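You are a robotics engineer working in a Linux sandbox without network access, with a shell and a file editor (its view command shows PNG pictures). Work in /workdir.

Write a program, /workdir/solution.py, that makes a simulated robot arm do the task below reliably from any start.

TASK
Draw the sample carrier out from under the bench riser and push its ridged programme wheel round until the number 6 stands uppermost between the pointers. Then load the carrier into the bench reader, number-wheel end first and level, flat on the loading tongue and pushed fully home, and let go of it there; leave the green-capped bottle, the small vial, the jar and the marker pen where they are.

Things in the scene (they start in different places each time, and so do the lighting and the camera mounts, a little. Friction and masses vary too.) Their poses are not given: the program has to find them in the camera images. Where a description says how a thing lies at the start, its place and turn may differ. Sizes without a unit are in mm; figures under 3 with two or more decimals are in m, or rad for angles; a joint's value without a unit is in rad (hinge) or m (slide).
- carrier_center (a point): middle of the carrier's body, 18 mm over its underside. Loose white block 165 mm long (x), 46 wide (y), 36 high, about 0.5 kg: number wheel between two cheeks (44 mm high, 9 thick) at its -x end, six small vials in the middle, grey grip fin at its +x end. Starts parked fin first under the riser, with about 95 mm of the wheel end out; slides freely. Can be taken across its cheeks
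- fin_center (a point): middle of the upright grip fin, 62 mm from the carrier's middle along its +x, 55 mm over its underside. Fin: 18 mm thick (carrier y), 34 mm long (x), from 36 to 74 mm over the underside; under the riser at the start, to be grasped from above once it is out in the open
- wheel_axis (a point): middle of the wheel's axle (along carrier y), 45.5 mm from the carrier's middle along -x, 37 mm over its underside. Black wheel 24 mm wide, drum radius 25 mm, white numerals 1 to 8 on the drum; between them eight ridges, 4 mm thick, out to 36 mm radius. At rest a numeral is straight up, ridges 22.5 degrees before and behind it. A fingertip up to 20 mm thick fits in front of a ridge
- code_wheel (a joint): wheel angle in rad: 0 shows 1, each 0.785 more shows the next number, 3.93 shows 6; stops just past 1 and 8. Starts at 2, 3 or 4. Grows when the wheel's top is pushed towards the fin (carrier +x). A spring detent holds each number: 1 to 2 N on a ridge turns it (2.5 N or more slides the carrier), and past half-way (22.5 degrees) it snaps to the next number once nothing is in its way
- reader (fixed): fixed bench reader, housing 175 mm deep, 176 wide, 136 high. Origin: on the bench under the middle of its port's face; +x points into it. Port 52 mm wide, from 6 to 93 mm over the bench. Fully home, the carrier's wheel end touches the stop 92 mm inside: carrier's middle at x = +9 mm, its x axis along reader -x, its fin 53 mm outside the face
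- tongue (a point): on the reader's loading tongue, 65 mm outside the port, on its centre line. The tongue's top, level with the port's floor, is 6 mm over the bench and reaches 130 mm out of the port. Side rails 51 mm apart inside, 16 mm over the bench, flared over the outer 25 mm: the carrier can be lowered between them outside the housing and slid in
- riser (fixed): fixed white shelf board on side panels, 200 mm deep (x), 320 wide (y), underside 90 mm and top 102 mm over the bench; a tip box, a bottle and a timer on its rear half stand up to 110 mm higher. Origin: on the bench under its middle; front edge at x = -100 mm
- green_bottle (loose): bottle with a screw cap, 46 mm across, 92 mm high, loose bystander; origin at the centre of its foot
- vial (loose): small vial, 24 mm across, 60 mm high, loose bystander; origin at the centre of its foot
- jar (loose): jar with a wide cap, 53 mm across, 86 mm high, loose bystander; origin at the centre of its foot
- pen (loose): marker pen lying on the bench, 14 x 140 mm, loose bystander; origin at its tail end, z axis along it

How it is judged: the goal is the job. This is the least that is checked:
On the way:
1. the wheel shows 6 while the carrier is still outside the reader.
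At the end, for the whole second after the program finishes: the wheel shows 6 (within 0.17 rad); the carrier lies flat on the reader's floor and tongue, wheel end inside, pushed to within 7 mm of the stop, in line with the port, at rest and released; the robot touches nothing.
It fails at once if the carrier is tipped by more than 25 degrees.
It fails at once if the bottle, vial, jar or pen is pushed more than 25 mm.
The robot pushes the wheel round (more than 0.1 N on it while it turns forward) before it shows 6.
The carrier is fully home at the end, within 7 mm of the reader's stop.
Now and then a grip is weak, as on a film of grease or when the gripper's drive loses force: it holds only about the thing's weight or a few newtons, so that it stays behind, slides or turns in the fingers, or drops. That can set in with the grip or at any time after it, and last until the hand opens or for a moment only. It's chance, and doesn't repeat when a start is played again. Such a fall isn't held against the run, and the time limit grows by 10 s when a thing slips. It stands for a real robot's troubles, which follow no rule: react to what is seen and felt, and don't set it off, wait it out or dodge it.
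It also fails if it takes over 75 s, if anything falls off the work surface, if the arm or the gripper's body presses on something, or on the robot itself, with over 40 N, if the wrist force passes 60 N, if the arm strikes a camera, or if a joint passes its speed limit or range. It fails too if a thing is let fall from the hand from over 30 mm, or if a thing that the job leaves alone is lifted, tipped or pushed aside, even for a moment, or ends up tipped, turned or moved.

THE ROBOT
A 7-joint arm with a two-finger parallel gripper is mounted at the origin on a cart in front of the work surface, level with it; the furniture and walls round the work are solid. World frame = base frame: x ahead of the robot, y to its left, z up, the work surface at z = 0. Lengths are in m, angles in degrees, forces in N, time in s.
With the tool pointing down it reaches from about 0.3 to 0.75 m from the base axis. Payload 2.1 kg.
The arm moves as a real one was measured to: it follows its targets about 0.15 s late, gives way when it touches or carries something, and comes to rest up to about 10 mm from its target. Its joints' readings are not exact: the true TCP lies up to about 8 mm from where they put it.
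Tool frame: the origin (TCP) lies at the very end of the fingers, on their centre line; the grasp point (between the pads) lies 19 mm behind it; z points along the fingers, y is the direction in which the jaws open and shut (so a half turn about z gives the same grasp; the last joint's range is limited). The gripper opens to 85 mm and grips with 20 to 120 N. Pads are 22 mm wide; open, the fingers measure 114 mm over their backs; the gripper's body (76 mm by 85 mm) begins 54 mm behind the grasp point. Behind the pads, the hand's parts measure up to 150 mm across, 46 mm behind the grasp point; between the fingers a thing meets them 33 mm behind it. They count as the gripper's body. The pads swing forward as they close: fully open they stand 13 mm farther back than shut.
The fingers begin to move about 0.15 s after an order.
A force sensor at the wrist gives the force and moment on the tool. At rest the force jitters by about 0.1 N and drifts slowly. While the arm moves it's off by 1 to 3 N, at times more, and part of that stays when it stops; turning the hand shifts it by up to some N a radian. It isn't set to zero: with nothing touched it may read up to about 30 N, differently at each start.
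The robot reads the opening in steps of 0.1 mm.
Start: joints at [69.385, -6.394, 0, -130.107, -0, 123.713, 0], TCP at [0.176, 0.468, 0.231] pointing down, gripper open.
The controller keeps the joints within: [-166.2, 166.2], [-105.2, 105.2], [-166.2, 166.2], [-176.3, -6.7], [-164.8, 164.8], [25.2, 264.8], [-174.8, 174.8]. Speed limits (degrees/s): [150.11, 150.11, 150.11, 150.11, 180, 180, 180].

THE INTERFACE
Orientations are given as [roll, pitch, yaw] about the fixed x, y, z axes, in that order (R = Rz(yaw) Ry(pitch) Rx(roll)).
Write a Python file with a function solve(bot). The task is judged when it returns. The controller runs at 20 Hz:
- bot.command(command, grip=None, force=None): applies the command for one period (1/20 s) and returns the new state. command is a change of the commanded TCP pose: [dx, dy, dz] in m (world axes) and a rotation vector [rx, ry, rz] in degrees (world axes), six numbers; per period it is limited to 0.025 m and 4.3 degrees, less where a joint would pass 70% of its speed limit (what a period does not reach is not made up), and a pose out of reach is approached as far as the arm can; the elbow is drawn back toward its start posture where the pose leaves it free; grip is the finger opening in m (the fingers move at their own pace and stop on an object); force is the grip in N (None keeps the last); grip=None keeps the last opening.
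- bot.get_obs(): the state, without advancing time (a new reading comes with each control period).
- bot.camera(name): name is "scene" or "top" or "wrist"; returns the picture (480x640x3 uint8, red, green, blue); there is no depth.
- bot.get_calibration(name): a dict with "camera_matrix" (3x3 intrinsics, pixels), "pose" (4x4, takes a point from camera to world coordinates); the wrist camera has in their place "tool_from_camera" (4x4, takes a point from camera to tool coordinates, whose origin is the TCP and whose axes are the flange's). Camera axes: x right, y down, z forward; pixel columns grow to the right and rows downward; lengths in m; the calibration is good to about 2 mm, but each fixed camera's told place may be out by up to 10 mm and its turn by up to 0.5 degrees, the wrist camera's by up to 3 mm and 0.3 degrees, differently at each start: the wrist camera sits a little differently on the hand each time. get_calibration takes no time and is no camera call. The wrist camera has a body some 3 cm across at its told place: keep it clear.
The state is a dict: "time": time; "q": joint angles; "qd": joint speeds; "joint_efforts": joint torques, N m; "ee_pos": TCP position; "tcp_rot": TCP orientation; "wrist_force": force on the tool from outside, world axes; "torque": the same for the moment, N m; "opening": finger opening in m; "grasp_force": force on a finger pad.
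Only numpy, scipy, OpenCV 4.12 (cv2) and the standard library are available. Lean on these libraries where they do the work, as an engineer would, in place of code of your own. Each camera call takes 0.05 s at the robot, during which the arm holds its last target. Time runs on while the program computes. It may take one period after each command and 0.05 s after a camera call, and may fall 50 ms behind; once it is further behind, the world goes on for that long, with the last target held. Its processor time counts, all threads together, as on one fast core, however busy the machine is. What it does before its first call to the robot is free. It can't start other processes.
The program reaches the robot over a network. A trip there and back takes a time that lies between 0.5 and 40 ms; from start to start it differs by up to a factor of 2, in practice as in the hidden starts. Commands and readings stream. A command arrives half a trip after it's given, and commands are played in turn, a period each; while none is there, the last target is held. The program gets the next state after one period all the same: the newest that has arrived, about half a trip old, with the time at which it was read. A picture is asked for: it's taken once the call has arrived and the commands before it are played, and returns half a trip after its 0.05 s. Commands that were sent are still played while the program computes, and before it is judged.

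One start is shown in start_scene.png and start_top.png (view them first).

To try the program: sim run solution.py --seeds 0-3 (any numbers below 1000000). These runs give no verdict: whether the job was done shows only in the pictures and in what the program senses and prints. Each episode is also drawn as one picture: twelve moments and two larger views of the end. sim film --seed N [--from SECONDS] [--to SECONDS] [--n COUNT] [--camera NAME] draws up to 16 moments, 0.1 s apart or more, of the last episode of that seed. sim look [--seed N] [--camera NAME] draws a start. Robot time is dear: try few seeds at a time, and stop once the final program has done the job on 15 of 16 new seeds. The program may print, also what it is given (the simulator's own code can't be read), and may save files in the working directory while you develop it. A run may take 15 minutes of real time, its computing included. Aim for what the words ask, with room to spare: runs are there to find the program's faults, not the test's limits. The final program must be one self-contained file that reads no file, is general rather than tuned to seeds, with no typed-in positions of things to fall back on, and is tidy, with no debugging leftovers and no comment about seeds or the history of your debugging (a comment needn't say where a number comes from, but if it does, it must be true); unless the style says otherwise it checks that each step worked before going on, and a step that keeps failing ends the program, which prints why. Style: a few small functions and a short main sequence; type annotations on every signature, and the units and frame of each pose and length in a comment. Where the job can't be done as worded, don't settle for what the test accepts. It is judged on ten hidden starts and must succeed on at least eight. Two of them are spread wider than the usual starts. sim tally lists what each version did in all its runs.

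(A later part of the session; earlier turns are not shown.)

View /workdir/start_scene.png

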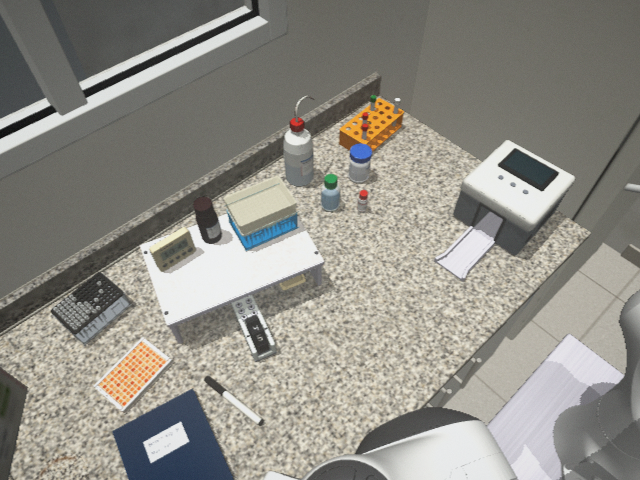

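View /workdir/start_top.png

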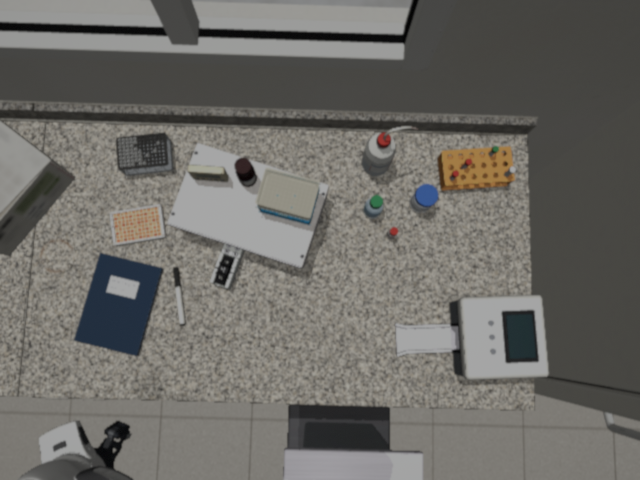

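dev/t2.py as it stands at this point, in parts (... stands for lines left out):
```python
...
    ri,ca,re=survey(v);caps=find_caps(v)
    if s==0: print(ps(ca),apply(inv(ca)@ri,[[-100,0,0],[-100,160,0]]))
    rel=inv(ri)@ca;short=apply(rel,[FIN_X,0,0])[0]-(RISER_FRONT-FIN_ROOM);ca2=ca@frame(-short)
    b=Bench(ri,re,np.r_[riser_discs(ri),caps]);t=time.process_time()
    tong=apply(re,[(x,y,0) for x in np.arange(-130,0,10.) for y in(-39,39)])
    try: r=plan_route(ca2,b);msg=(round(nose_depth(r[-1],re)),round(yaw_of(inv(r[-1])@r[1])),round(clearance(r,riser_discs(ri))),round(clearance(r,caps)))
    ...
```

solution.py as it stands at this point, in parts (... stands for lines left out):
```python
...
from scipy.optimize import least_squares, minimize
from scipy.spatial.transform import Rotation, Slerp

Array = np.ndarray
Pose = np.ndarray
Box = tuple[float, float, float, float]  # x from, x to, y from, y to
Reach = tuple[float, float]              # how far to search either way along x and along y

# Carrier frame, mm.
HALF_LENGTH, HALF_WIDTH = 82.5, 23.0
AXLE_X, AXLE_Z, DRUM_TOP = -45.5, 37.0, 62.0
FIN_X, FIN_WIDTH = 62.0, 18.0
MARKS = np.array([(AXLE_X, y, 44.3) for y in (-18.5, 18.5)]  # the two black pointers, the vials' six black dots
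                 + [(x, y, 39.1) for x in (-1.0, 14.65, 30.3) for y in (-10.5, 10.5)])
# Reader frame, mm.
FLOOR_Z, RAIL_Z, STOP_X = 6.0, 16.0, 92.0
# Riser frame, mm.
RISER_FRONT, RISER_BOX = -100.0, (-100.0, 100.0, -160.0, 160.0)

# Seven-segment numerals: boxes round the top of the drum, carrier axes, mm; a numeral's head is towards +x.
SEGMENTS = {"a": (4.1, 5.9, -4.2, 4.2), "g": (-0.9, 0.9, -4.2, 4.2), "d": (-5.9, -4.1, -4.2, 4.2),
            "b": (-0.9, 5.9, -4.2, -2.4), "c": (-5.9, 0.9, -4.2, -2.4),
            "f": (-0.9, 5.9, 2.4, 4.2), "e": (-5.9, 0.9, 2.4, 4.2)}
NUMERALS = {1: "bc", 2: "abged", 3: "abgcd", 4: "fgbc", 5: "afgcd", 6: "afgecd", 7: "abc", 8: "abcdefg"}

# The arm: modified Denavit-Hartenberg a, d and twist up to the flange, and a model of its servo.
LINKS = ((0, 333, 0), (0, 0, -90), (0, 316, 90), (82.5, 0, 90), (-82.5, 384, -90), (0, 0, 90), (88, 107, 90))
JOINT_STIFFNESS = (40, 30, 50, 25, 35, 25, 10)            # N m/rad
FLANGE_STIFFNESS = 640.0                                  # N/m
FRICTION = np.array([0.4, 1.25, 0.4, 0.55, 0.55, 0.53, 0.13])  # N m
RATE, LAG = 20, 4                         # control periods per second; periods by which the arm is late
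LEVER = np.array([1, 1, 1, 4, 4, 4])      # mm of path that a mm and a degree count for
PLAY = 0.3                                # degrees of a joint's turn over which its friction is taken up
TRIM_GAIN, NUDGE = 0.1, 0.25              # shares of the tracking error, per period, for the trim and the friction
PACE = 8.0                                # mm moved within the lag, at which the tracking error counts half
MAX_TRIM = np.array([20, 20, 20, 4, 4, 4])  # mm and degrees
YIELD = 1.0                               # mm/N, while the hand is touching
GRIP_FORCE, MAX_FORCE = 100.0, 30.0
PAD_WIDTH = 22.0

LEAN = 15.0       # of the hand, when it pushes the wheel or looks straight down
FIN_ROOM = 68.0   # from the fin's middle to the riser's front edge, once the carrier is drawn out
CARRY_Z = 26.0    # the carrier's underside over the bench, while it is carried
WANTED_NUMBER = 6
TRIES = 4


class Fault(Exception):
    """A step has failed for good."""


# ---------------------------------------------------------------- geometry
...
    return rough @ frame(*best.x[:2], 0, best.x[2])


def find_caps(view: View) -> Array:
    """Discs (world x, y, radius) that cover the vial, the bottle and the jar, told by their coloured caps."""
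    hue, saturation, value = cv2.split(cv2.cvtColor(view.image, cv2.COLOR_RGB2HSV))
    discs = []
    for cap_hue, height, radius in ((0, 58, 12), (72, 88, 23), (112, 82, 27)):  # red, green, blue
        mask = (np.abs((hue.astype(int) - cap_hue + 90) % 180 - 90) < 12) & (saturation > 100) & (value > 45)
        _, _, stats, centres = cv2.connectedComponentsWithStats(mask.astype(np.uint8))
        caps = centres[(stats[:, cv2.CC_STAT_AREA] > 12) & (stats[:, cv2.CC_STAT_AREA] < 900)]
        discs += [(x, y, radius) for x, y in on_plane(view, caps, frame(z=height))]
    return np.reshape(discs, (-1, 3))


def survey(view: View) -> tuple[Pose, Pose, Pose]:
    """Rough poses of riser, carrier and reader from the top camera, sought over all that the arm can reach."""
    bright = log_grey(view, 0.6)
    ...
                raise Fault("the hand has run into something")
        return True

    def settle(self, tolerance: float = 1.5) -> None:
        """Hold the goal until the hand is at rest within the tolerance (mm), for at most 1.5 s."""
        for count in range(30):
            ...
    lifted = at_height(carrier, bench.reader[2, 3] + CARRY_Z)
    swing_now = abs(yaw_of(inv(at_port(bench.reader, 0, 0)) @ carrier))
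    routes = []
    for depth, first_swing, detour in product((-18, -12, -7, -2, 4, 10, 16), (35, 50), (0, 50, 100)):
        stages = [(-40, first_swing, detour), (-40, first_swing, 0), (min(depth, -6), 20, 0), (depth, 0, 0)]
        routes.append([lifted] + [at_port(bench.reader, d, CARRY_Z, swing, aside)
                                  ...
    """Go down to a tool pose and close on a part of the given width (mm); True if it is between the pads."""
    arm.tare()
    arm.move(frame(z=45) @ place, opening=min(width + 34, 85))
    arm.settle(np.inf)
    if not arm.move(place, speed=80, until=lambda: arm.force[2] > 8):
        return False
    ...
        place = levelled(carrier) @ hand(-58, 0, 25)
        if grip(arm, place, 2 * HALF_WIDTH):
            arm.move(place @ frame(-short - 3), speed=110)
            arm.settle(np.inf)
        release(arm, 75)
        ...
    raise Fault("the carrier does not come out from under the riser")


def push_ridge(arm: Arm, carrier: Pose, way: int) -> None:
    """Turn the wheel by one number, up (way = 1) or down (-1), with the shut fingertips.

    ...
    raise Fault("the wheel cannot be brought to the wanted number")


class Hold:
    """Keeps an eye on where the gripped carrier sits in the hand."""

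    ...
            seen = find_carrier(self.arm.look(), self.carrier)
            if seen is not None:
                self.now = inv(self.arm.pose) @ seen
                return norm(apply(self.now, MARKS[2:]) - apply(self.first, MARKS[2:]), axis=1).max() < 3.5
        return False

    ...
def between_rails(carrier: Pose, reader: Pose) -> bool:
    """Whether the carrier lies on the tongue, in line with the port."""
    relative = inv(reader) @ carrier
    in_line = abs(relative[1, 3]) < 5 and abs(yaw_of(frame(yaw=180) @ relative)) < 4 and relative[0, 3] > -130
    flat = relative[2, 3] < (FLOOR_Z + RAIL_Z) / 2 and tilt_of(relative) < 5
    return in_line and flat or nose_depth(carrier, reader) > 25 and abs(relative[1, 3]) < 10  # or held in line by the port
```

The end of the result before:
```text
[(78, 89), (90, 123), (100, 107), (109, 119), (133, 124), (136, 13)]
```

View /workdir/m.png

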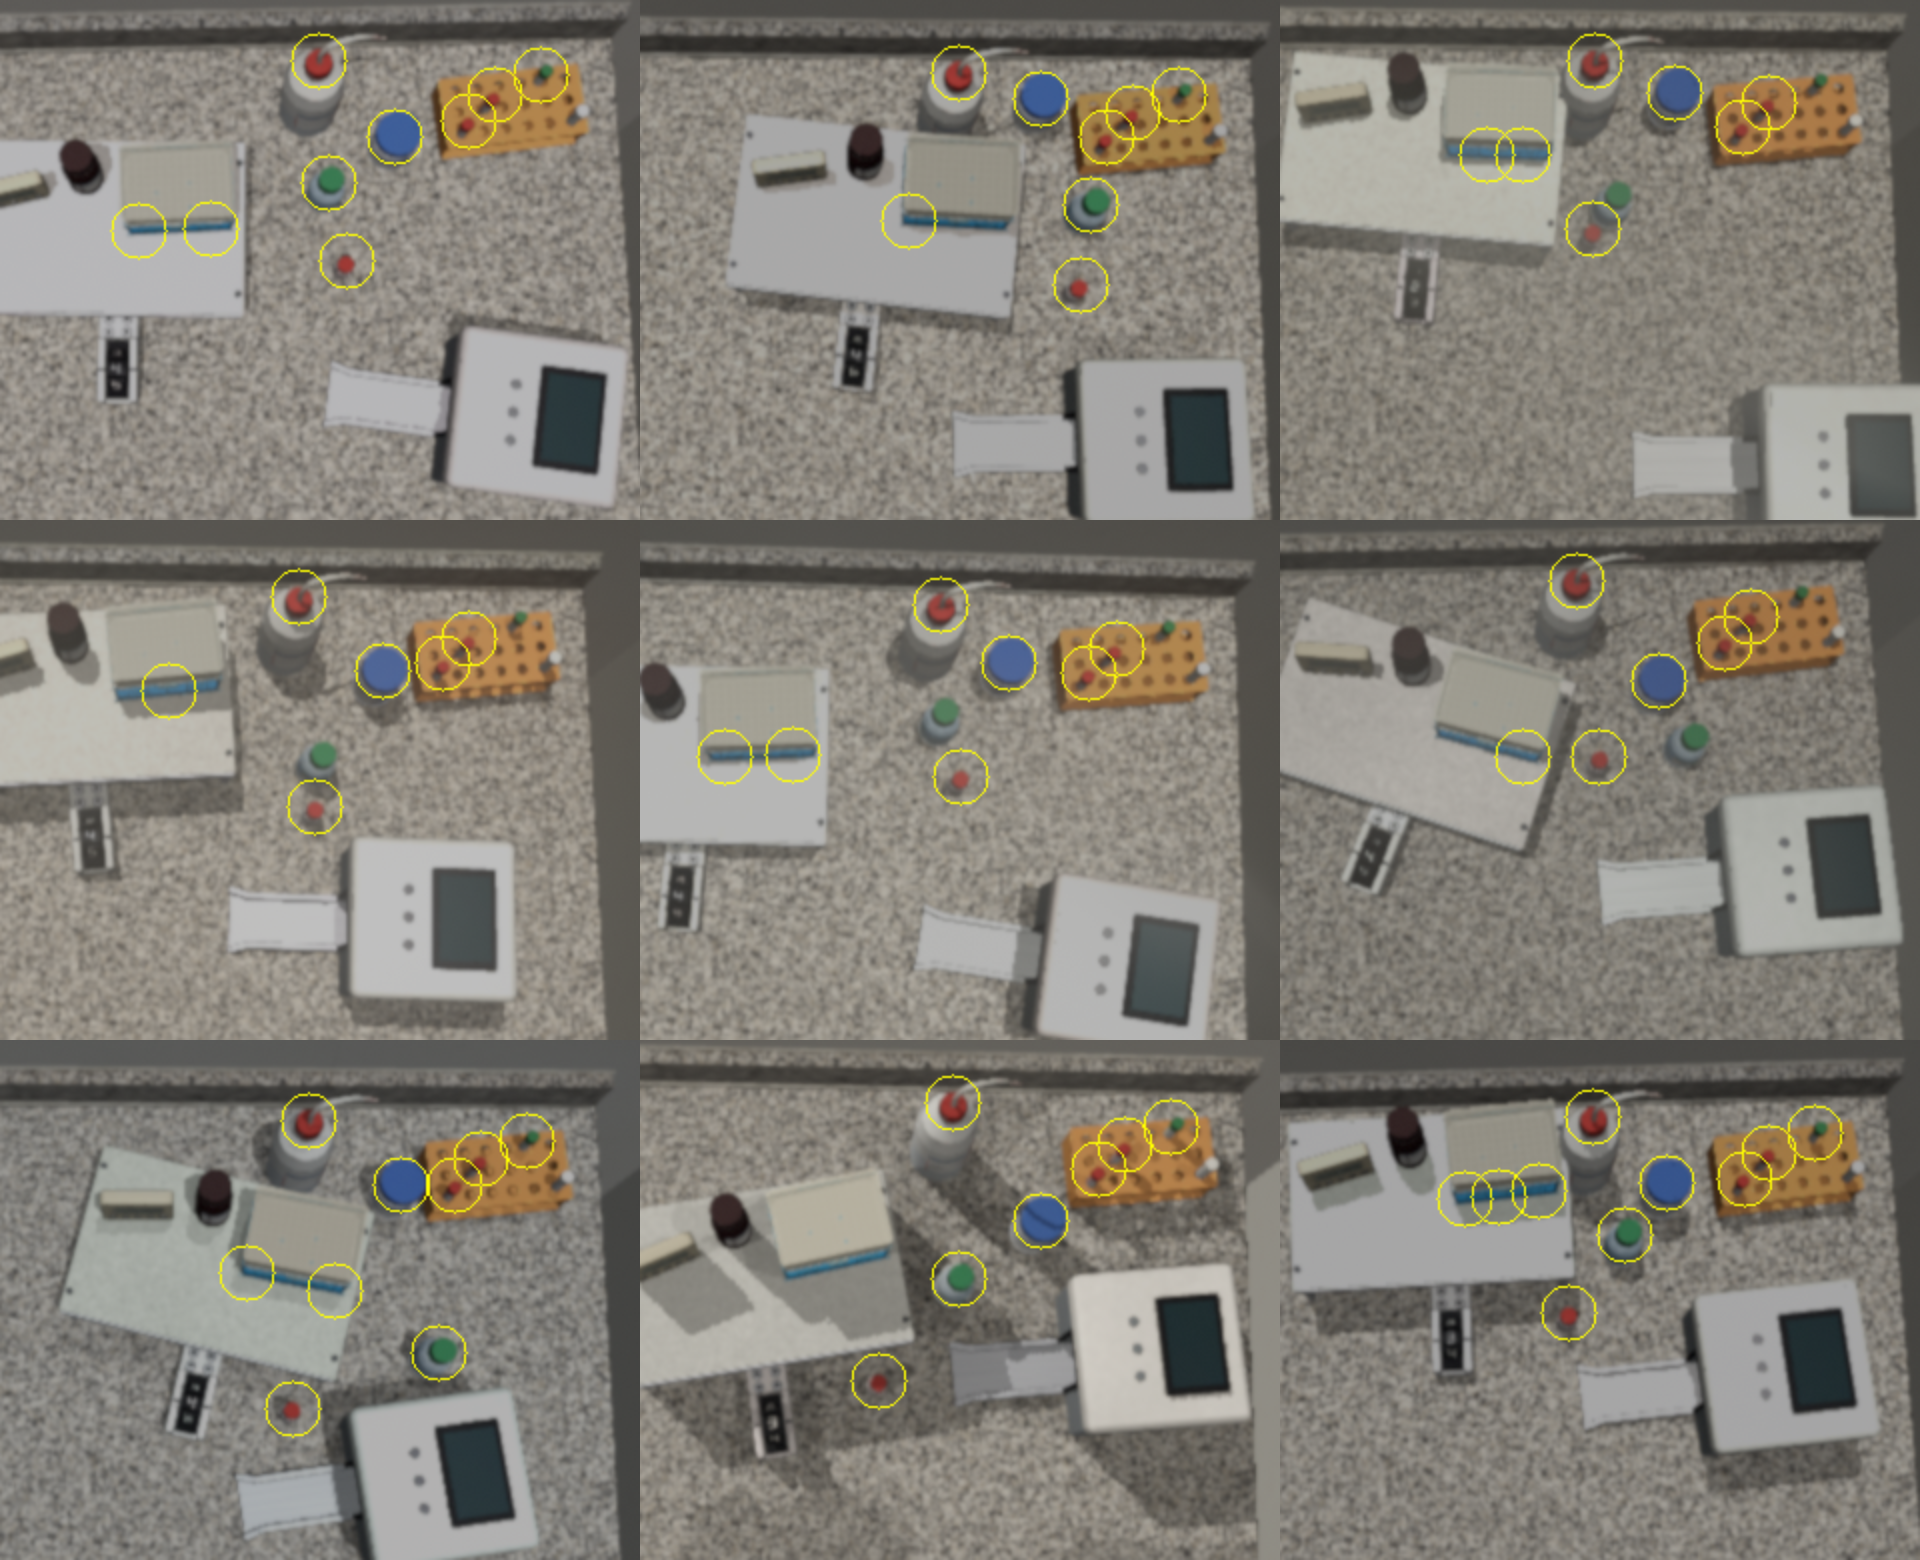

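```bash
cd /workdir; python3 - <<'E'
exec(open('dev/ed.py').read())
between("Array = np.ndarray","class Fault",'''Array = np.ndarray
Pose = np.ndarray
Box = tuple[float, float, float, float]  # mm: x from, x to, y from, y to
Reach = tuple[float, float]              # mm: how far to search either way along x and along y

# The carrier; mm, carrier frame.
HALF_LENGTH, HALF_WIDTH = 82.5, 23.0
AXLE_X, AXLE_Z, DRUM_TOP = -45.5, 37.0, 62.0
FIN_X, FIN_WIDTH = 62.0, 18.0
POINTERS = [(AXLE_X, y, 44.3) for y in (-18.5, 18.5)]                      # black dashes on the cheeks
DOTS = [(x, y, 39.1) for x in (-1.0, 14.65, 30.3) for y in (-10.5, 10.5)]  # black middles of the vials' caps
MARKS = np.array(POINTERS + DOTS)
# Its seven-segment numerals; mm from the top of the drum, carrier axes. A numeral's head is towards +x.
SEGMENTS = {"a": (4.1, 5.9, -4.2, 4.2), "g": (-0.9, 0.9, -4.2, 4.2), "d": (-5.9, -4.1, -4.2, 4.2),
            "b": (-0.9, 5.9, -4.2, -2.4), "c": (-5.9, 0.9, -4.2, -2.4),
            "f": (-0.9, 5.9, 2.4, 4.2), "e": (-5.9, 0.9, 2.4, 4.2)}
NUMERALS = {1: "bc", 2: "abged", 3: "abgcd", 4: "fgbc", 5: "afgcd", 6: "afgecd", 7: "abc", 8: "abcdefg"}

# The reader; mm, reader frame.
FLOOR_Z, RAIL_Z, TONGUE_END, STOP_X = 6.0, 16.0, -130.0, 92.0
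# The riser; mm, riser frame. The side panels stand a little inside the board's outline.
RISER_FRONT, RISER_FOOT = -100.0, (-97.0, 97.0, -157.0, 157.0)

# The arm: its links up to the flange (modified Denavit-Hartenberg a, d in mm, twist in degrees) and its servo.
LINKS = ((0, 333, 0), (0, 0, -90), (0, 316, 90), (82.5, 0, 90), (-82.5, 384, -90), (0, 0, 90), (88, 107, 90))
JOINT_STIFFNESS = (40, 30, 50, 25, 35, 25, 10)                 # N m/rad
FLANGE_STIFFNESS = 640.0                                       # N/m
FRICTION = np.array([0.4, 1.25, 0.4, 0.55, 0.55, 0.53, 0.13])  # N m
PLAY = 0.3                                  # degrees of a joint's turn over which its friction is taken up
RATE, LAG = 20, 4                           # control periods per second; periods by which the arm is late
LEVER = np.array([1, 1, 1, 4, 4, 4])        # mm of path that a mm and a degree count for
TRIM_GAIN, NUDGE = 0.1, 0.25                # shares of the tracking error, per period, for trim and friction
PACE = 8.0                                  # mm moved within the lag at which the tracking error counts half
MAX_TRIM = np.array([20, 20, 20, 4, 4, 4])  # mm and degrees, world axes
YIELD = 1.0                                 # mm/N, while the hand is touching
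GRIP_FORCE, MAX_FORCE = 100.0, 30.0         # N
PAD_WIDTH = 22.0                            # mm, along tool x

# The job.
WANTED_NUMBER = 6
LEAN = 15.0      # degrees of the hand from upright, when it pushes the wheel or looks straight down
FIN_ROOM = 68.0  # mm from the fin's middle to the riser's front edge, once the carrier is drawn out
CARRY_Z = 26.0   # mm from the bench to the carrier's underside, while it is carried
TRIES = 5


''')
between("def find_caps","def survey",'''def find_caps(view: View) -> Array:
    """Discs (world x, y, radius; mm) that cover the vial, the bottle and the jar, told by their coloured caps."""
    hue, saturation, value = cv2.split(cv2.cvtColor(view.image, cv2.COLOR_RGB2HSV))
    discs = []
    for cap_hue, vivid, height, radius in ((0, 90, 58, 12), (70, 60, 88, 23), (115, 80, 82, 27)):  # red, green, blue
        mask = (np.abs((hue.astype(int) - cap_hue + 90) % 180 - 90) < 10) & (saturation > vivid) & (value > 45)
        _, _, stats, centres = cv2.connectedComponentsWithStats(mask.astype(np.uint8))
        caps = centres[(stats[:, cv2.CC_STAT_AREA] > 12) & (stats[:, cv2.CC_STAT_AREA] < 900)]
        discs += [(x, y, radius) for x, y in on_plane(view, caps, frame(z=height))]
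    return np.reshape(discs, (-1, 3))


''')
s=s.replace("RISER_BOX","RISER_FOOT")
rep("(0, 50, 100))","(0, 50, 100, 150))")
between("def push_ridge","class Hold",'''def push_ridge(arm: Arm, carrier: Pose, way: int, lift: float) -> None:
    """Turn the wheel by one number, up (way = 1) or down (-1), with the shut fingertips, on a path raised by lift (mm).

    The hand leans into the push, so that only the tips' leading edge dips between the ridges. That edge
    follows the ridge over the top, past half-way, and the detent does the rest."""
    def edge_at(x: float, z: float) -> Pose:  # mm from the axle: x in the direction of the push, z up
        return levelled(carrier) @ hand(AXLE_X + way * x, 0, AXLE_Z + lift + z, way * LEAN) @ frame(-way * PAD_WIDTH / 2)

    arm.move(edge_at(-32, 56), edge_at(-32, 36), opening=0)
    arm.settle()
    arm.tare()
    arm.move(edge_at(-30, 27), edge_at(-16, 27), edge_at(-2, 30.5), edge_at(8, 31.5), speed=45,
             until=lambda: norm(arm.force) > 13)
    arm.move(edge_at(10, 56), speed=120)


def dial(arm: Arm, carrier: Pose) -> Pose:
    """Push the wheel round, reading it after each push, until it shows the wanted number; gives the carrier's pose."""
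    to_go = len(NUMERALS)
    for shift in (0, -2, 2, -3.5, 3.5):  # mm: after each setback, look from another place and push at another height
        while True:
            arm.move(levelled(carrier) @ hand(45, 3 * shift, 97, LEAN), opening=0)
            carrier, view = inspect(arm, carrier)
            number = read_number(view, carrier)
            print(f"the wheel shows {number}")
            if number == WANTED_NUMBER:
                return carrier
            if number is None or abs(number - WANTED_NUMBER) >= to_go:
                to_go = len(NUMERALS)
                break
            to_go = abs(number - WANTED_NUMBER)
            push_ridge(arm, carrier, 1 if number < WANTED_NUMBER else -1, shift)
    raise Fault("the wheel cannot be brought to the wanted number")


''')
s=s.replace("arm.settle(np.inf)","arm.settle()").replace("tolerance: float = 1.5","tolerance: float = np.inf")
rep("relative[0, 3] > -130","relative[0, 3] > TONGUE_END")
between("def load(","def solve",'''def take_in(arm: Arm, hold: Hold, bench: Bench) -> bool:
    """Bring the gripped carrier onto the tongue, unless it is there, and slide it in; True if the stop was felt."""
    if not between_rails(hold.carrier, bench.reader):
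        carry(arm, hold, bench)
        if not (hold.look() and between_rails(hold.carrier, bench.reader)):
            return False
    return slide_home(arm, hold, bench.reader)


def load(arm: Arm, carrier: Pose, bench: Bench) -> None:
    """Take the carrier home by its fin, let go and look; grip it anew if it has not got there."""
    for _ in range(TRIES):
        stop_felt = False
        if grip(arm, levelled(carrier @ frame(FIN_X + 2, 0, 44)) @ hand(0, 0, 0), FIN_WIDTH):
            hold = Hold(arm, carrier)
            stop_felt = take_in(arm, hold, bench)
            carrier = hold.carrier
        release(arm, 55)
        back = max(45, nose_depth(carrier, bench.reader) + 33)  # mm along the carrier: from here the port is in view
        arm.move(levelled(carrier) @ hand(back, 0, 105, LEAN))
        carrier, _ = inspect(arm, carrier)
        gap = STOP_X - nose_depth(carrier, bench.reader)
        print(f"the carrier is seen {gap:.1f} mm short of the stop, which was {'' if stop_felt else 'not '}felt")
        if between_rails(carrier, bench.reader) and gap < (5 if stop_felt else 2.5):
            return
    raise Fault("the carrier does not go home in the reader")


''')
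rep("apply(self.now, MARKS[2:]) - apply(self.first, MARKS[2:])","apply(self.now, DOTS) - apply(self.first, DOTS)")
save()
E
sed -i 's/^    return .peak Fxy.,round(max(\[norm(s\[4\]\[:2\]) for s in S\]+\[0\]),1)/    return "peak Fxy %.1f"%max([norm(s[4][:2]) for s in S]+[0])/' dev/wrap.py; sed -i 's/ENDS\[0\]/[-82.5,0,0]/g; s/Bench(ri,re,/Bench(re,/' dev/t2.py; OMP_NUM_THREADS=1 python3 dev/t2.py | tail -32; OMP_NUM_THREADS=1 python3 dev/t4.py | tail -7; sed -n '60,$p' solution.py
```

```text
3
3
3
riser top front edge in carrier frame [[  8.4 -62.1]
 [ 10.8  65.5]
 [ 11.9 139.6]]
[612.3 159.6   0.    0.    0.   11.1] [[ 10.7 -15.9   0. ]
 [ 15.2 144.1   0. ]]
6 (-12, 35, 16, 74) tongue 192 nose [365.9 175. ] 0.06
7 (16, 35, 9, 195) tongue 162 nose [362.8 225.2] 0.15
13 (4, 35, 45, 15) tongue 197 nose [447.1 142.6] 0.08
40 (16, 35, 18, 201) tongue 165 nose [366.9 280.2] 0.09
44 (-2, 50, 18, 92) tongue 198 nose [335.9 257.1] 0.07
48 (16, 35, 14, 160) tongue 155 nose [343.7 218.1] 0.14
54 (-18, 35, 50, 212) tongue 28 nose [359.2 144.1] 0.05
55 (16, 35, 32, 11) tongue 261 nose [471.3 272. ] 0.15
61 ('NO', -2, 51) tongue 149 nose [381.1 211.2] 0.14
70 (-18, 35, 28, 16) tongue 227 nose [373.7 263.4] 0.05
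73 (-12, 35, 16, 86) tongue 171 nose [367.1 193.4] 0.06
74 (-18, 35, 49, 143) tongue 17 nose [359.9  97.9] 0.05
81 (16, 35, 5, 71) tongue 145 nose [408.1 175.7] 0.14
84 (16, 35, 17, 56) tongue 154 nose [341.7 156.7] 0.09
89 (-18, 35, 50, 63) tongue 38 nose [399.2 139.1] 0.05
90 (16, 35, 8, 102) tongue 167 nose [344.1 189.1] 0.15
94 (-2, 50, 9, 48) tongue 202 nose [374.7 140.9] 0.14
109 (-18, 35, 15, 23) tongue 306 nose [397.8 353.9] 0.05
110 (-18, 35, 23, 109) tongue 38 nose [396.3 122.9] 0.05
119 (16, 35, 32, 2) tongue 169 nose [451.  127.4] 0.14
120 (-18, 35, 49, 189) tongue 32 nose [382.7  56.2] 0.05
123 (-18, 35, 21, 20) tongue 185 nose [377.7 150.2] 0.05
[-113.9    0.     0.1] [-120.2  -22.1   -6.4] [-107.5   24.6    4.1]
[(-30, 5, 0.66), (-30, 69, 0.65), (-30, 27, 0.63), (-30, 34, 0.65), (-30, 35, 0.64), (-4, 50, 0.74), (5, 65, 0.72), (18, 17, 0.68), (32, 10, 0.88), (34, 85, 0.88), (51, 97, 0.84), (53, 37, 0.86)]
(1, 0, 1.0, 0) miss 0 / 133 err [0.12 0.36 0.56] num bad 0 / 51 score min 0.84 margin 0.054 tongue [0.45 0.53 0.31]
(1, 0, 0, 6) miss 0 / 133 err [0.09 0.3  1.19] num bad 0 / 51 score min 0.89 margin 0.051 tongue [0.33 0.26 0.28]
(0.7, 15, 0.8, 4) miss 2 / 133 err [0.13 0.44 0.93] num bad 0 / 51 score min 0.85 margin 0.051 tongue [0.34 0.37 0.3 ]
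[[  89.     78.1     1.      1.   -114.2 ]
 [ 123.     90.21    1.      1.   -116.82]
 [ 107.    100.2     1.      1.   -110.94]
 [ 119.    108.67    2.      2.   -112.73]] [[ 114.    209.72    0.      1.   -113.89]] -113.87421041809527
FIN_ROOM = 68.0  # mm from the fin's middle to the riser's front edge, once the carrier is drawn out
CARRY_Z = 26.0   # mm from the bench to the carrier's underside, while it is carried
TRIES = 5


class Fault(Exception):
    """A step has failed for good."""


# ---------------------------------------------------------------- geometry

def frame(x: float = 0, y: float = 0, z: float = 0, yaw: float = 0, pitch: float = 0, roll: float = 0) -> Pose:
    pose = np.eye(4)
    pose[:3, :3] = Rotation.from_euler("xyz", [roll, pitch, yaw], degrees=True).as_matrix()
    pose[:3, 3] = x, y, z
    return pose


def apply(pose: Pose, points: Array) -> Array:
    return np.asarray(points) @ pose[:3, :3].T + pose[:3, 3]


def yaw_of(pose: Pose) -> float:
    return float(np.degrees(np.arctan2(pose[1, 0], pose[0, 0])))


def tilt_of(pose: Pose) -> float:
    return float(np.degrees(np.arccos(min(pose[2, 2], 1))))


def levelled(pose: Pose) -> Pose:
    return frame(*pose[:3, 3], yaw_of(pose))


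def at_height(pose: Pose, z: float) -> Pose:
    return frame(*pose[:2, 3], z, yaw_of(pose))


def offset(to: Pose, start: Pose) -> Array:
    """Shift (mm) and rotation vector (degrees) from one pose to another, world axes."""
    turn = Rotation.from_matrix(to[:3, :3] @ start[:3, :3].T)
    return np.r_[to[:3, 3] - start[:3, 3], turn.as_rotvec(degrees=True)]


def shifted(pose: Pose, change: Array) -> Pose:
    """The pose moved by a change such as offset() gives."""
    moved = frame(*(pose[:3, 3] + change[:3]))
    moved[:3, :3] = Rotation.from_rotvec(change[3:], degrees=True).as_matrix() @ pose[:3, :3]
    return moved


def along(path: Sequence[Pose], marks: Array, at: Array) -> Array:
    """Poses between those of a path, which stand at the given rising marks."""
    path, at = np.array(path), np.minimum(at, marks[-1])
    poses = np.tile(np.eye(4), (len(at), 1, 1))
    poses[:, :3, :3] = Slerp(marks, Rotation.from_matrix(path[:, :3, :3]))(at).as_matrix()
    poses[:, :3, 3] = make_interp_spline(marks, path[:, :3, 3], k=1)(at)
    return poses


# ---------------------------------------------------------------- vision

class View(NamedTuple):
    image: Array   # RGB
    matrix: Array  # intrinsics, pixels
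    pose: Pose     # the camera in the world


class Pattern(NamedTuple):
    """How a level face of a thing looks from above, in the thing's frame (mm)."""
    height: float
    box: Box
    cell: float
    picture: Array  # columns along x, rows along y


def pattern(height: float, box: Box, cell: float, patches: Sequence[tuple[Box, float]]) -> Pattern:
    """Paint boxes of given values, one over the other, on a ground of 1."""
    x, y = np.meshgrid(np.arange(*box[:2], cell), np.arange(*box[2:], cell))
    picture = np.ones(x.shape, np.float32)
    for (x0, x1, y0, y1), value in patches:
        inside = np.minimum(np.minimum(x - x0, x1 - x), np.minimum(y - y0, y1 - y))
        picture += np.clip(inside / cell + 0.5, 0, 1) * (value - picture)
    return Pattern(height, box, cell, picture)


# These two give brightness.
READER_TOP = pattern(136, (8, 168, -80, 80), 3, [((87, 155, -53, 53), 0)])
WHEEL_END = pattern(48, (-86, 0, -22, 23), 2, [((-80, -10, -13, 13), 0), ((-66, -25, -4, 4), 0.25)])
# These two give roughness: the bench is speckled, the riser's board and the tongue are smooth.
# An edge is rough itself, so the smooth parts are a little smaller than the things.
RISER_TOP = pattern(102, (-130, -30, -190, 191), 4, [((-93, 0, -155, 155), 0)])
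TONGUE = pattern(RAIL_Z, (-146, -15, -48, 48.5), 1,
                 [((-124, 0, -32, 32), 0)] + [((-124, -106 - 3.4 * k, -32 - k, 32 + k), 0) for k in range(1, 6)])


def log_grey(view: View, blur: float) -> Array:
    """Log of brightness (blur in pixels): in it a shadow is a constant step."""
    grey = cv2.cvtColor(view.image, cv2.COLOR_RGB2GRAY).astype(np.float32)
    return np.log(cv2.GaussianBlur(grey, (0, 0), blur) + 8)


def roughness(detail: Array) -> Array:
    """Size of fine detail, cut off at 1 so that the edges of shadows count no more than speckle."""
    return np.minimum(np.abs(detail) / np.percentile(np.abs(detail), 60), 1).astype(np.float32)


def rectify(view: View, values: Array, plane: Pose, box: Box, cell: float) -> Array:
    """Resample per-pixel values onto a box in the x-y plane of a pose, in cells of the given size (mm)."""
    grid = np.array([[cell, 0, box[0]], [0, cell, box[2]], [0, 0, 0], [0, 0, 1]])
    size = len(np.arange(*box[:2], cell)), len(np.arange(*box[2:], cell))
    return cv2.warpPerspective(values, view.matrix @ (inv(view.pose) @ plane @ grid)[:3], size,
                               flags=cv2.INTER_LINEAR | cv2.WARP_INVERSE_MAP, borderValue=float(values[::8, ::8].mean()))


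def on_plane(view: View, pixels: Array, plane: Pose) -> Array:
    """Where the rays through pixels meet the x-y plane of a pose; x and y in that pose's frame."""
    camera = inv(plane) @ view.pose
    rays = np.c_[pixels, np.ones(len(pixels))] @ (camera[:3, :3] @ inv(view.matrix)).T
    return camera[:2, 3] - rays[:, :2] * camera[2, 3] / rays[:, 2:]


def match(view: View, values: Array, shape: Pattern, pose: Pose, reach: Reach) -> tuple[float, Pose]:
    """Best correlation of a pattern within reach (mm) of a pose along its x and y, and the pose that gives it."""
    margin = np.round(np.divide(reach, shape.cell)) * shape.cell
    box = shape.box + np.repeat(margin, 2) * [-1, 1, -1, 1]
    seen = rectify(view, values, pose @ frame(z=shape.height), tuple(box), shape.cell)
    _, score, _, place = cv2.minMaxLoc(cv2.matchTemplate(seen, shape.picture, cv2.TM_CCOEFF_NORMED))
    return score, pose @ frame(*(np.multiply(place, shape.cell) - margin))


def search(name: str, view: View, values: Array, shape: Pattern, guess: Pose, reach: Reach, turns: Array) -> Pose:
    """Pose of a thing, sought within reach (mm) of a guess, at its height and at the given turns from it."""
    _, rough = max((match(view, values, shape, guess @ frame(yaw=turn), reach) for turn in turns), key=lambda m: m[0])
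    best = minimize(lambda change: -match(view, values, shape, rough @ frame(*change[:2], 0, change[2]), (0, 0))[0],
                    np.zeros(3), method="Nelder-Mead", options={"initial_simplex": np.eye(4, 3), "xatol": 0.05})
    if -best.fun < 0.5:
        raise Fault(f"the {name} is not to be seen (match {-best.fun:.2f})")
    return rough @ frame(*best.x[:2], 0, best.x[2])


def find_caps(view: View) -> Array:
    """Discs (world x, y, radius; mm) that cover the vial, the bottle and the jar, told by their coloured caps."""
    hue, saturation, value = cv2.split(cv2.cvtColor(view.image, cv2.COLOR_RGB2HSV))
    discs = []
    for cap_hue, vivid, height, radius in ((0, 90, 58, 12), (70, 60, 88, 23), (115, 80, 82, 27)):  # red, green, blue
        mask = (np.abs((hue.astype(int) - cap_hue + 90) % 180 - 90) < 10) & (saturation > vivid) & (value > 45)
        _, _, stats, centres = cv2.connectedComponentsWithStats(mask.astype(np.uint8))
        caps = centres[(stats[:, cv2.CC_STAT_AREA] > 12) & (stats[:, cv2.CC_STAT_AREA] < 900)]
        discs += [(x, y, radius) for x, y in on_plane(view, caps, frame(z=height))]
    return np.reshape(discs, (-1, 3))


def survey(view: View) -> tuple[Pose, Pose, Pose]:
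    """Rough poses of riser, carrier and reader from the top camera, sought over all that the arm can reach."""
    bright = log_grey(view, 0.6)
    rough = cv2.GaussianBlur(roughness(bright - log_grey(view, 1.6)), (0, 0), 1.2)
    riser = search("riser", view, rough, RISER_TOP, frame(620), (270, 450), np.arange(-48, 49, 4))
    carrier = search("carrier", view, bright, WHEEL_END, riser @ frame(RISER_FRONT - 12), (40, 130), np.arange(-20, 21, 4))
    reader = search("reader", view, bright, READER_TOP, frame(500, yaw=-90), (400, 300), np.arange(-45, 46, 5))
    return riser, carrier, reader


def find_tongue(view: View, guess: Pose) -> Pose:
    """Pose of the reader from a wrist picture in which the tongue runs up and down."""
    rough = roughness(cv2.Sobel(log_grey(view, 1.0), cv2.CV_32F, 0, 1))
    return search("tongue", view, cv2.GaussianBlur(rough, (0, 0), 1.0), TONGUE, guess, (45, 40), np.arange(-5, 6))


def black_spots(view: View) -> Array:
    """Pixel centres of the small black spots that lie on a lighter ground."""
    bright = log_grey(view, 0.7)
    depth = cv2.morphologyEx(bright, cv2.MORPH_BLACKHAT, np.ones((17, 17), np.uint8))
    mask = (depth > 0.6) & (bright < cv2.erode(bright, np.ones((11, 11), np.uint8)) + 0.55)
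    _, _, stats, centres = cv2.connectedComponentsWithStats(mask.astype(np.uint8))
    width, height, area = stats[:, 2:].T
    return centres[(area >= 10) & (area < 300) & (area > 0.6 * width * height)]


def pair_marks(spots: Array) -> tuple[Array, Array]:
    """Indices of the marks, and of the spots (x, y in a guessed carrier frame, mm) that they fall on.

    Each way of laying two marks on two spots is tried; points are complex numbers here."""
    marks, spots = MARKS[:, :2] @ [1, 1j], spots @ [1, 1j]
    first, second = np.triu_indices(len(marks), 1)
    turn = (spots[None, None, :] - spots[None, :, None]) / (marks[second] - marks[first])[:, None, None]
    pair, spot, _ = chosen = np.nonzero((np.abs(np.abs(turn) - 1) < 0.25) & (np.abs(np.angle(turn)) < 0.7))
    if not len(pair):
        return pair, spot
    laid = spots[spot, None] + turn[chosen][:, None] * (marks - marks[first[pair], None])
    gaps = np.abs(laid[:, :, None] - spots)
    best = gaps[np.minimum(gaps.min(axis=2), 3).sum(axis=1).argmin()]
    found = np.flatnonzero(best.min(axis=1) < 3)
    return found, best.argmin(axis=1)[found]


def fit_marks(view: View, marks: Array, pixels: Array, guess: Pose, may_tilt: bool) -> tuple[Pose, Array]:
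    """The carrier pose that best puts marks (carrier frame) on pixels, and by how many pixels each misses."""
    def misses(change: Array) -> Array:
        rays = apply(inv(view.pose) @ guess @ frame(*change), marks) @ view.matrix.T
        return (rays[:, :2] / rays[:, 2:] - pixels).ravel()

    fit = least_squares(misses, np.zeros(6 if may_tilt else 4), method="lm", ftol=1e-4)
    return guess @ frame(*fit.x), norm(fit.fun.reshape(-1, 2), axis=1)


def find_carrier(view: View, guess: Pose) -> Pose | None:
    """Pose of the carrier from its black marks in a wrist picture; None if fewer than six of them fit.

    The marks show tilt poorly, so the guess's tilt is kept unless it is plainly wrong."""
    pixels = black_spots(view)
    spots = on_plane(view, pixels, guess @ frame(z=MARKS[:, 2].mean()))
    near = np.argsort(np.abs(spots[:, 1]))[:40]
    found, paired = pair_marks(spots[near])
    marks, pixels = MARKS[found], pixels[near][paired]
    while len(marks) >= 6:
        kept, kept_misses = fit_marks(view, marks, pixels, guess, False)
        tilted, misses = fit_marks(view, marks, pixels, kept, True)
        if misses.max() < 0.9:
            return tilted if tilt_of(inv(guess) @ tilted) > 4 and norm(kept_misses) > 2 * norm(misses) else kept
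        marks, pixels = np.delete(marks, misses.argmax(), 0), np.delete(pixels, misses.argmax(), 0)
    return None


def read_number(view: View, carrier: Pose) -> int | None:
    """The numeral that stands uppermost between the pointers; None if there is no clear one."""
    cell, box = 0.25, (-8.0, 8.0, -6.0, 6.0)  # round the top of the drum, carrier axes
    seen = rectify(view, log_grey(view, 0.5), carrier @ frame(AXLE_X, 0, DRUM_TOP), (-10, 10, -7.5, 7.5), cell)
    seen = cv2.morphologyEx(seen, cv2.MORPH_TOPHAT, np.ones((21, 21), np.uint8))  # takes shadows out
    seen = np.clip(seen / np.percentile(seen, 96), 0.4, 0.85).astype(np.float32)
    scores = {number: cv2.matchTemplate(-seen, pattern(0, box, cell, [(SEGMENTS[s], 0) for s in lit]).picture,
                                        cv2.TM_CCOEFF_NORMED).max() for number, lit in NUMERALS.items()}
    best = max(scores, key=scores.get)
    return best if scores[best] > 0.7 else None


# ---------------------------------------------------------------- the arm

def hand(x: float, y: float, z: float, lean: float = 0) -> Pose:
    """Tool pose in a thing's frame: fingers down, jaws along y, camera on the -x side, wrist leaning towards +x."""
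    return frame(x, y, z, pitch=lean, roll=180)


LOOKOUT = hand(RISER_FRONT - 65, 0, 130)  # riser frame: from here the carrier is in view, parked or drawn out


def in_mm(pose: Pose) -> Pose:
    """A pose given in metres, in mm."""
    return frame(*(999 * np.asarray(pose)[:3, 3])) @ pose


def jacobians(angles: Array, tcp: Array) -> tuple[Array, Array]:
    """Motion per joint turn of the TCP (as offset() gives it, per degree) and of the flange (m/rad)."""
    links = np.array(list(accumulate((frame(a, roll=twist) @ frame(z=d, yaw=angle)
< truncated lines 294-357 >
...             raise Fault("the hand has run into something")
        return True

    def settle(self, tolerance: float = np.inf) -> None:
        """Hold the goal until the hand is at rest within the tolerance (mm), for at most 1.5 s."""
        for count in range(30):
            before = self.pose
            self.step(self.goals[-1])
            error, drift = (norm(offset(pose, self.pose) * [1, 1, 1, 2, 2, 2]) for pose in (self.goals[-1], before))
            if count >= 3 and error < tolerance and drift < 0.5:
                return

    def fingers(self, opening: float) -> None:
        """Order an opening (mm) and wait until the fingers have stopped."""
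        for count in range(30):
            before = self.opening
            self.step(self.goals[-1], opening)
            if count >= 6 and abs(self.opening - before) < 0.15:
                return

    def look(self, name: str = "wrist") -> View:
        image, calibration = self.bot.camera(name), self.bot.get_calibration(name)
        self.state = self.bot.get_obs()
        pose = self.pose @ in_mm(calibration["tool_from_camera"]) if name == "wrist" else in_mm(calibration["pose"])
        return View(image, np.asarray(calibration["camera_matrix"]), pose)


# ---------------------------------------------------------------- the route to the tongue

class Bench(NamedTuple):
    reader: Pose
    obstacles: Array  # discs: world x, y, radius


def riser_discs(riser: Pose) -> Array:
    """The riser's outline as discs (world x, y, radius) of no size, 8 mm apart."""
    x, y = np.meshgrid(np.linspace(*RISER_FOOT[:2], 26), np.linspace(*RISER_FOOT[2:], 41))
    rim = np.pad(np.zeros((39, 24), bool), 1, constant_values=True)
    return apply(riser, np.c_[x[rim], y[rim], 0 * x[rim]]) * [1, 1, 0]


def clearance(path: Sequence[Pose], obstacles: Array) -> float:
    """Least gap (mm) between the carrier's outline and the discs, along a path of carrier poses."""
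    poses = along(path, np.arange(len(path)), np.linspace(0, len(path) - 1, 12 * len(path)))
    outside = np.abs((obstacles[:, :2] - poses[:, None, :2, 3]) @ poses[:, :2, :2]) - [HALF_LENGTH, HALF_WIDTH]
    gaps = norm(np.maximum(outside, 0), axis=2) + np.minimum(outside.max(axis=2), 0)
    return float((gaps - obstacles[:, 2]).min())


def at_port(reader: Pose, depth: float, z: float, swing: float = 0, aside: float = 0) -> Pose:
    """Carrier pose with the nose depth mm inside the port's face and the underside z mm over the bench.
    The tail is swung round the nose, and the nose set aside from the centre line, towards the robot."""
    side = np.sign(inv(reader)[1, 3])
    return reader @ frame(depth, side * aside, z, 180 - side * swing) @ frame(HALF_LENGTH)


def plan_route(carrier: Pose, bench: Bench) -> list[Pose]:
    """Carrier poses up to carrying height and on to above the tongue.

    The nose comes to the port first and the tail is swung in after it. Where there is little room behind
    the tongue, the nose goes further forward during the swing, if need be a little way into the port."""
    lifted = at_height(carrier, bench.reader[2, 3] + CARRY_Z)
    swing_now = abs(yaw_of(inv(at_port(bench.reader, 0, 0)) @ carrier))
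    routes = []
    for depth, first_swing, detour in product((-18, -12, -7, -2, 4, 10, 16), (35, 50), (0, 50, 100, 150)):
        stages = [(-40, first_swing, detour), (-40, first_swing, 0), (min(depth, -6), 20, 0), (depth, 0, 0)]
        routes.append([lifted] + [at_port(bench.reader, d, CARRY_Z, swing, aside)
                                  for d, swing, aside in stages if swing <= swing_now])
        if clearance(routes[-1], bench.obstacles) > 14:
            return routes[-1]
    route = max(routes, key=lambda path: clearance(path, bench.obstacles))
    if clearance(route, bench.obstacles) < 0:
        raise Fault("there is no room to bring the carrier onto the tongue")
    return route


# ---------------------------------------------------------------- the steps

def inspect(arm: Arm, guess: Pose) -> tuple[Pose, View]:
    """Let the hand come to rest and find the carrier in the wrist picture."""
    for _ in range(TRIES):
        arm.settle(6)
        view = arm.look()
        carrier = find_carrier(view, levelled(guess))
        if carrier is not None:
            return carrier, view
        arm.move(arm.goals[-1] @ frame(6, 4, -5))  # other shadows
    raise Fault("the carrier's marks are not to be seen")


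def photograph_tongue(arm: Arm, reader: Pose) -> View:
    """Take a wrist picture of the tongue from near where the hand will later hold the carrier, so that the
    errors of the joints' readings and of the camera's mount are the same then."""
    viewpoint = at_port(reader, 0, 0) @ hand(35, 0, 110)
    arm.move(frame(z=100) @ viewpoint, viewpoint, speed=280)
    arm.settle(3)
    return arm.look()


def approach(arm: Arm, carrier: Pose, riser: Pose) -> tuple[Pose, Pose]:
    """Go to the riser and refine the top camera's poses of carrier and riser with the wrist camera."""
    arm.move(frame(z=70) @ arm.goals[-1], frame(z=50) @ riser @ LOOKOUT, riser @ LOOKOUT)
    seen, _ = inspect(arm, carrier)
    return seen, frame(*offset(seen, carrier)[:2]) @ riser


def chart(top: View, close: View, riser: Pose, reader: Pose, bench_z: float) -> Bench:
    """Refine the top camera's pose of the reader with the close view, and gather what the carrier must miss."""
    refined = find_tongue(close, at_height(reader, bench_z))
    caps = find_caps(top) + offset(refined, reader)[:3] * [1, 1, 0]
    return Bench(refined, np.r_[riser_discs(riser), caps])


def grip(arm: Arm, place: Pose, width: float) -> bool:
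    """Go down to a tool pose and close on a part of the given width (mm); True if it is between the pads."""
    arm.tare()
    arm.move(frame(z=45) @ place, opening=min(width + 34, 85))
    arm.settle()
    if not arm.move(place, speed=80, until=lambda: arm.force[2] > 8):
        return False
    arm.settle(3)
    arm.tare()
    arm.touching = True
    arm.fingers(0)
    return abs(arm.opening - width) < 4


def release(arm: Arm, rise: float) -> None:
    """Open the fingers and go straight up by rise (mm)."""
    arm.fingers(min(arm.opening + 32, 85))
    arm.touching = False
    arm.move(frame(z=rise) @ arm.goals[-1])


def draw_out(arm: Arm, carrier: Pose, riser: Pose) -> Pose:
    """Pull the carrier by its cheeks until the hand has room over the fin."""
    for _ in range(TRIES):
        short = apply(inv(riser) @ carrier, [FIN_X, 0, 0])[0] - (RISER_FRONT - FIN_ROOM)
        if short < 12:
            return carrier
        place = levelled(carrier) @ hand(-58, 0, 25)
        if grip(arm, place, 2 * HALF_WIDTH):
            arm.move(place @ frame(-short - 3), speed=110)
            arm.settle()
        release(arm, 75)
        arm.move(riser @ LOOKOUT, opening=85)
        carrier, _ = inspect(arm, carrier)
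    raise Fault("the carrier does not come out from under the riser")


def push_ridge(arm: Arm, carrier: Pose, way: int, lift: float) -> None:
    """Turn the wheel by one number, up (way = 1) or down (-1), with the shut fingertips, on a path raised by lift (mm).

    The hand leans into the push, so that only the tips' leading edge dips between the ridges. That edge
    follows the ridge over the top, past half-way, and the detent does the rest."""
    def edge_at(x: float, z: float) -> Pose:  # mm from the axle: x in the direction of the push, z up
        return levelled(carrier) @ hand(AXLE_X + way * x, 0, AXLE_Z + lift + z, way * LEAN) @ frame(-way * PAD_WIDTH / 2)

    arm.move(edge_at(-32, 56), edge_at(-32, 36), opening=0)
    arm.settle()
    arm.tare()
    arm.move(edge_at(-30, 27), edge_at(-16, 27), edge_at(-2, 30.5), edge_at(8, 31.5), speed=45,
             until=lambda: norm(arm.force) > 13)
    arm.move(edge_at(10, 56), speed=120)


def dial(arm: Arm, carrier: Pose) -> Pose:
    """Push the wheel round, reading it after each push, until it shows the wanted number; gives the carrier's pose."""
    to_go = len(NUMERALS)
    for shift in (0, -2, 2, -3.5, 3.5):  # mm: after each setback, look from another place and push at another height
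        while True:
            arm.move(levelled(carrier) @ hand(45, 3 * shift, 97, LEAN), opening=0)
            carrier, view = inspect(arm, carrier)
            number = read_number(view, carrier)
            print(f"the wheel shows {number}")
            if number == WANTED_NUMBER:
                return carrier
            if number is None or abs(number - WANTED_NUMBER) >= to_go:
                to_go = len(NUMERALS)
                break
            to_go = abs(number - WANTED_NUMBER)
            push_ridge(arm, carrier, 1 if number < WANTED_NUMBER else -1, shift)
    raise Fault("the wheel cannot be brought to the wanted number")


class Hold:
    """Keeps an eye on where the gripped carrier sits in the hand."""

    def __init__(self, arm: Arm, carrier: Pose) -> None:
        self.arm, self.periods = arm, 0
        self.first = self.now = inv(arm.pose) @ carrier  # the carrier in the tool frame
        self.look()
        self.first = self.now

    @property
    def carrier(self) -> Pose:
        return self.arm.pose @ self.now

    def tool(self, carrier: Pose) -> Pose:
        """The tool pose that puts the carrier at the given pose."""
        return carrier @ inv(self.now)

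    def look(self) -> bool:
        """Measure the carrier in the hand; True if it is still where it was gripped."""
        for _ in range(2):
            seen = find_carrier(self.arm.look(), self.carrier)
            if seen is not None:
                self.now = inv(self.arm.pose) @ seen
                return norm(apply(self.now, DOTS) - apply(self.first, DOTS), axis=1).max() < 3.5
        return False

    def lost(self) -> bool:
        """To be asked each period of a move; it takes a picture now and then."""
        self.periods += 1
        return self.arm.opening < FIN_WIDTH - 4 or (self.periods % 7 == 0 and not self.look())


def set_down(arm: Arm, hold: Hold, place: Pose) -> None:
    """Lower the carrier towards a pose until something bears its weight."""
    arm.tare()
    arm.move(hold.tool(frame(z=-9) @ place), speed=24, until=lambda: arm.force[2] > 6)
    arm.touching = True


def lower_between_rails(arm: Arm, hold: Hold, above: Pose, reader: Pose) -> None:
    """Lower the carrier from a pose above the tongue; if it lands on a rail, feel to both sides for the gap."""
    place = frame(z=FLOOR_Z - CARRY_Z) @ above
    arm.move(hold.tool(frame(z=-5) @ above), speed=30)
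    arm.settle(1.2)
    set_down(arm, hold, place)
    if not between_rails(hold.carrier, reader):
        print("the carrier has landed on a rail")
        arm.move(*(hold.tool(place @ frame(0, y, 4)) for y in (0, 7, -7, 0)), speed=18,
                 until=lambda: between_rails(hold.carrier, reader))


def carry(arm: Arm, hold: Hold, bench: Bench) -> None:
    """Lift the carrier and put it on the tongue; after a slip, put it down where it is."""
    route = plan_route(hold.carrier, bench)
    arm.touching = False
    arm.move(hold.tool(route[0]), speed=60)
    arm.settle(4)
    arm.tare()
    arrived = hold.look() and arm.move(*map(hold.tool, route[1:]), speed=140,
                                       until=lambda: hold.lost() or norm(arm.force) > 14)
    arm.settle(4)
    if hold.look() and arrived:
        lower_between_rails(arm, hold, route[-1], bench.reader)
    else:
        print("the carry is broken off; putting the carrier down")
        set_down(arm, hold, at_height(hold.carrier, bench.reader[2, 3]))


def nose_depth(carrier: Pose, reader: Pose) -> float:
    """How far the carrier's nose is inside the port's face, mm."""
    return float(apply(inv(reader) @ carrier, [-HALF_LENGTH, 0, 0])[0])


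def between_rails(carrier: Pose, reader: Pose) -> bool:
    """Whether the carrier lies on the tongue, in line with the port."""
    relative = inv(reader) @ carrier
    in_line = abs(relative[1, 3]) < 5 and abs(yaw_of(frame(yaw=180) @ relative)) < 4 and relative[0, 3] > TONGUE_END
    flat = relative[2, 3] < (FLOOR_Z + RAIL_Z) / 2 and tilt_of(relative) < 5
    return in_line and flat or nose_depth(carrier, reader) > 25 and abs(relative[1, 3]) < 10  # or held in line by the port


def slide_home(arm: Arm, hold: Hold, reader: Pose) -> bool:
    """Slide the carrier along the tongue into the port; True if it was felt to meet the stop."""
    def blocked() -> bool:
        return -arm.force @ reader[:3, 0] > 9

    def ahead(depth: float) -> Pose:
        return hold.tool(at_port(reader, depth, pressed))

    pressed = (inv(reader) @ hold.carrier)[2, 3] - 3
    if nose_depth(hold.carrier, reader) < 45:  # further in, the housing hides the marks
        if not arm.move(ahead(50), speed=60, until=lambda: hold.lost() or blocked()):
            return False
    arm.move(ahead(STOP_X + 22), speed=35, until=lambda: blocked() or nose_depth(hold.carrier, reader) > STOP_X + 6)
    return blocked() and nose_depth(hold.carrier, reader) > STOP_X - 6


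def take_in(arm: Arm, hold: Hold, bench: Bench) -> bool:
    """Bring the gripped carrier onto the tongue, unless it is there, and slide it in; True if the stop was felt."""
    if not between_rails(hold.carrier, bench.reader):
        carry(arm, hold, bench)
        if not (hold.look() and between_rails(hold.carrier, bench.reader)):
            return False
    return slide_home(arm, hold, bench.reader)


def load(arm: Arm, carrier: Pose, bench: Bench) -> None:
    """Take the carrier home by its fin, let go and look; grip it anew if it has not got there."""
    for _ in range(TRIES):
        stop_felt = False
        if grip(arm, levelled(carrier @ frame(FIN_X + 2, 0, 44)) @ hand(0, 0, 0), FIN_WIDTH):
            hold = Hold(arm, carrier)
            stop_felt = take_in(arm, hold, bench)
            carrier = hold.carrier
        release(arm, 55)
        back = max(45, nose_depth(carrier, bench.reader) + 33)  # mm along the carrier: from here the port is in view
        arm.move(levelled(carrier) @ hand(back, 0, 105, LEAN))
        carrier, _ = inspect(arm, carrier)
        gap = STOP_X - nose_depth(carrier, bench.reader)
        print(f"the carrier is seen {gap:.1f} mm short of the stop, which was {'' if stop_felt else 'not '}felt")
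        if between_rails(carrier, bench.reader) and gap < (5 if stop_felt else 2.5):
            return
    raise Fault("the carrier does not go home in the reader")


def solve(bot: Any) -> None:
    arm = Arm(bot)
    try:
        top = arm.look("top")
        riser, carrier, reader = survey(top)
        close = photograph_tongue(arm, reader)
        carrier, riser = approach(arm, carrier, riser)
        carrier = draw_out(arm, carrier, riser)
        carrier = dial(arm, carrier)
        load(arm, carrier, chart(top, close, riser, reader, bench_z=carrier[2, 3]))
        print("done")
    except Fault as fault:
        print(f"stopped: {fault}")
```

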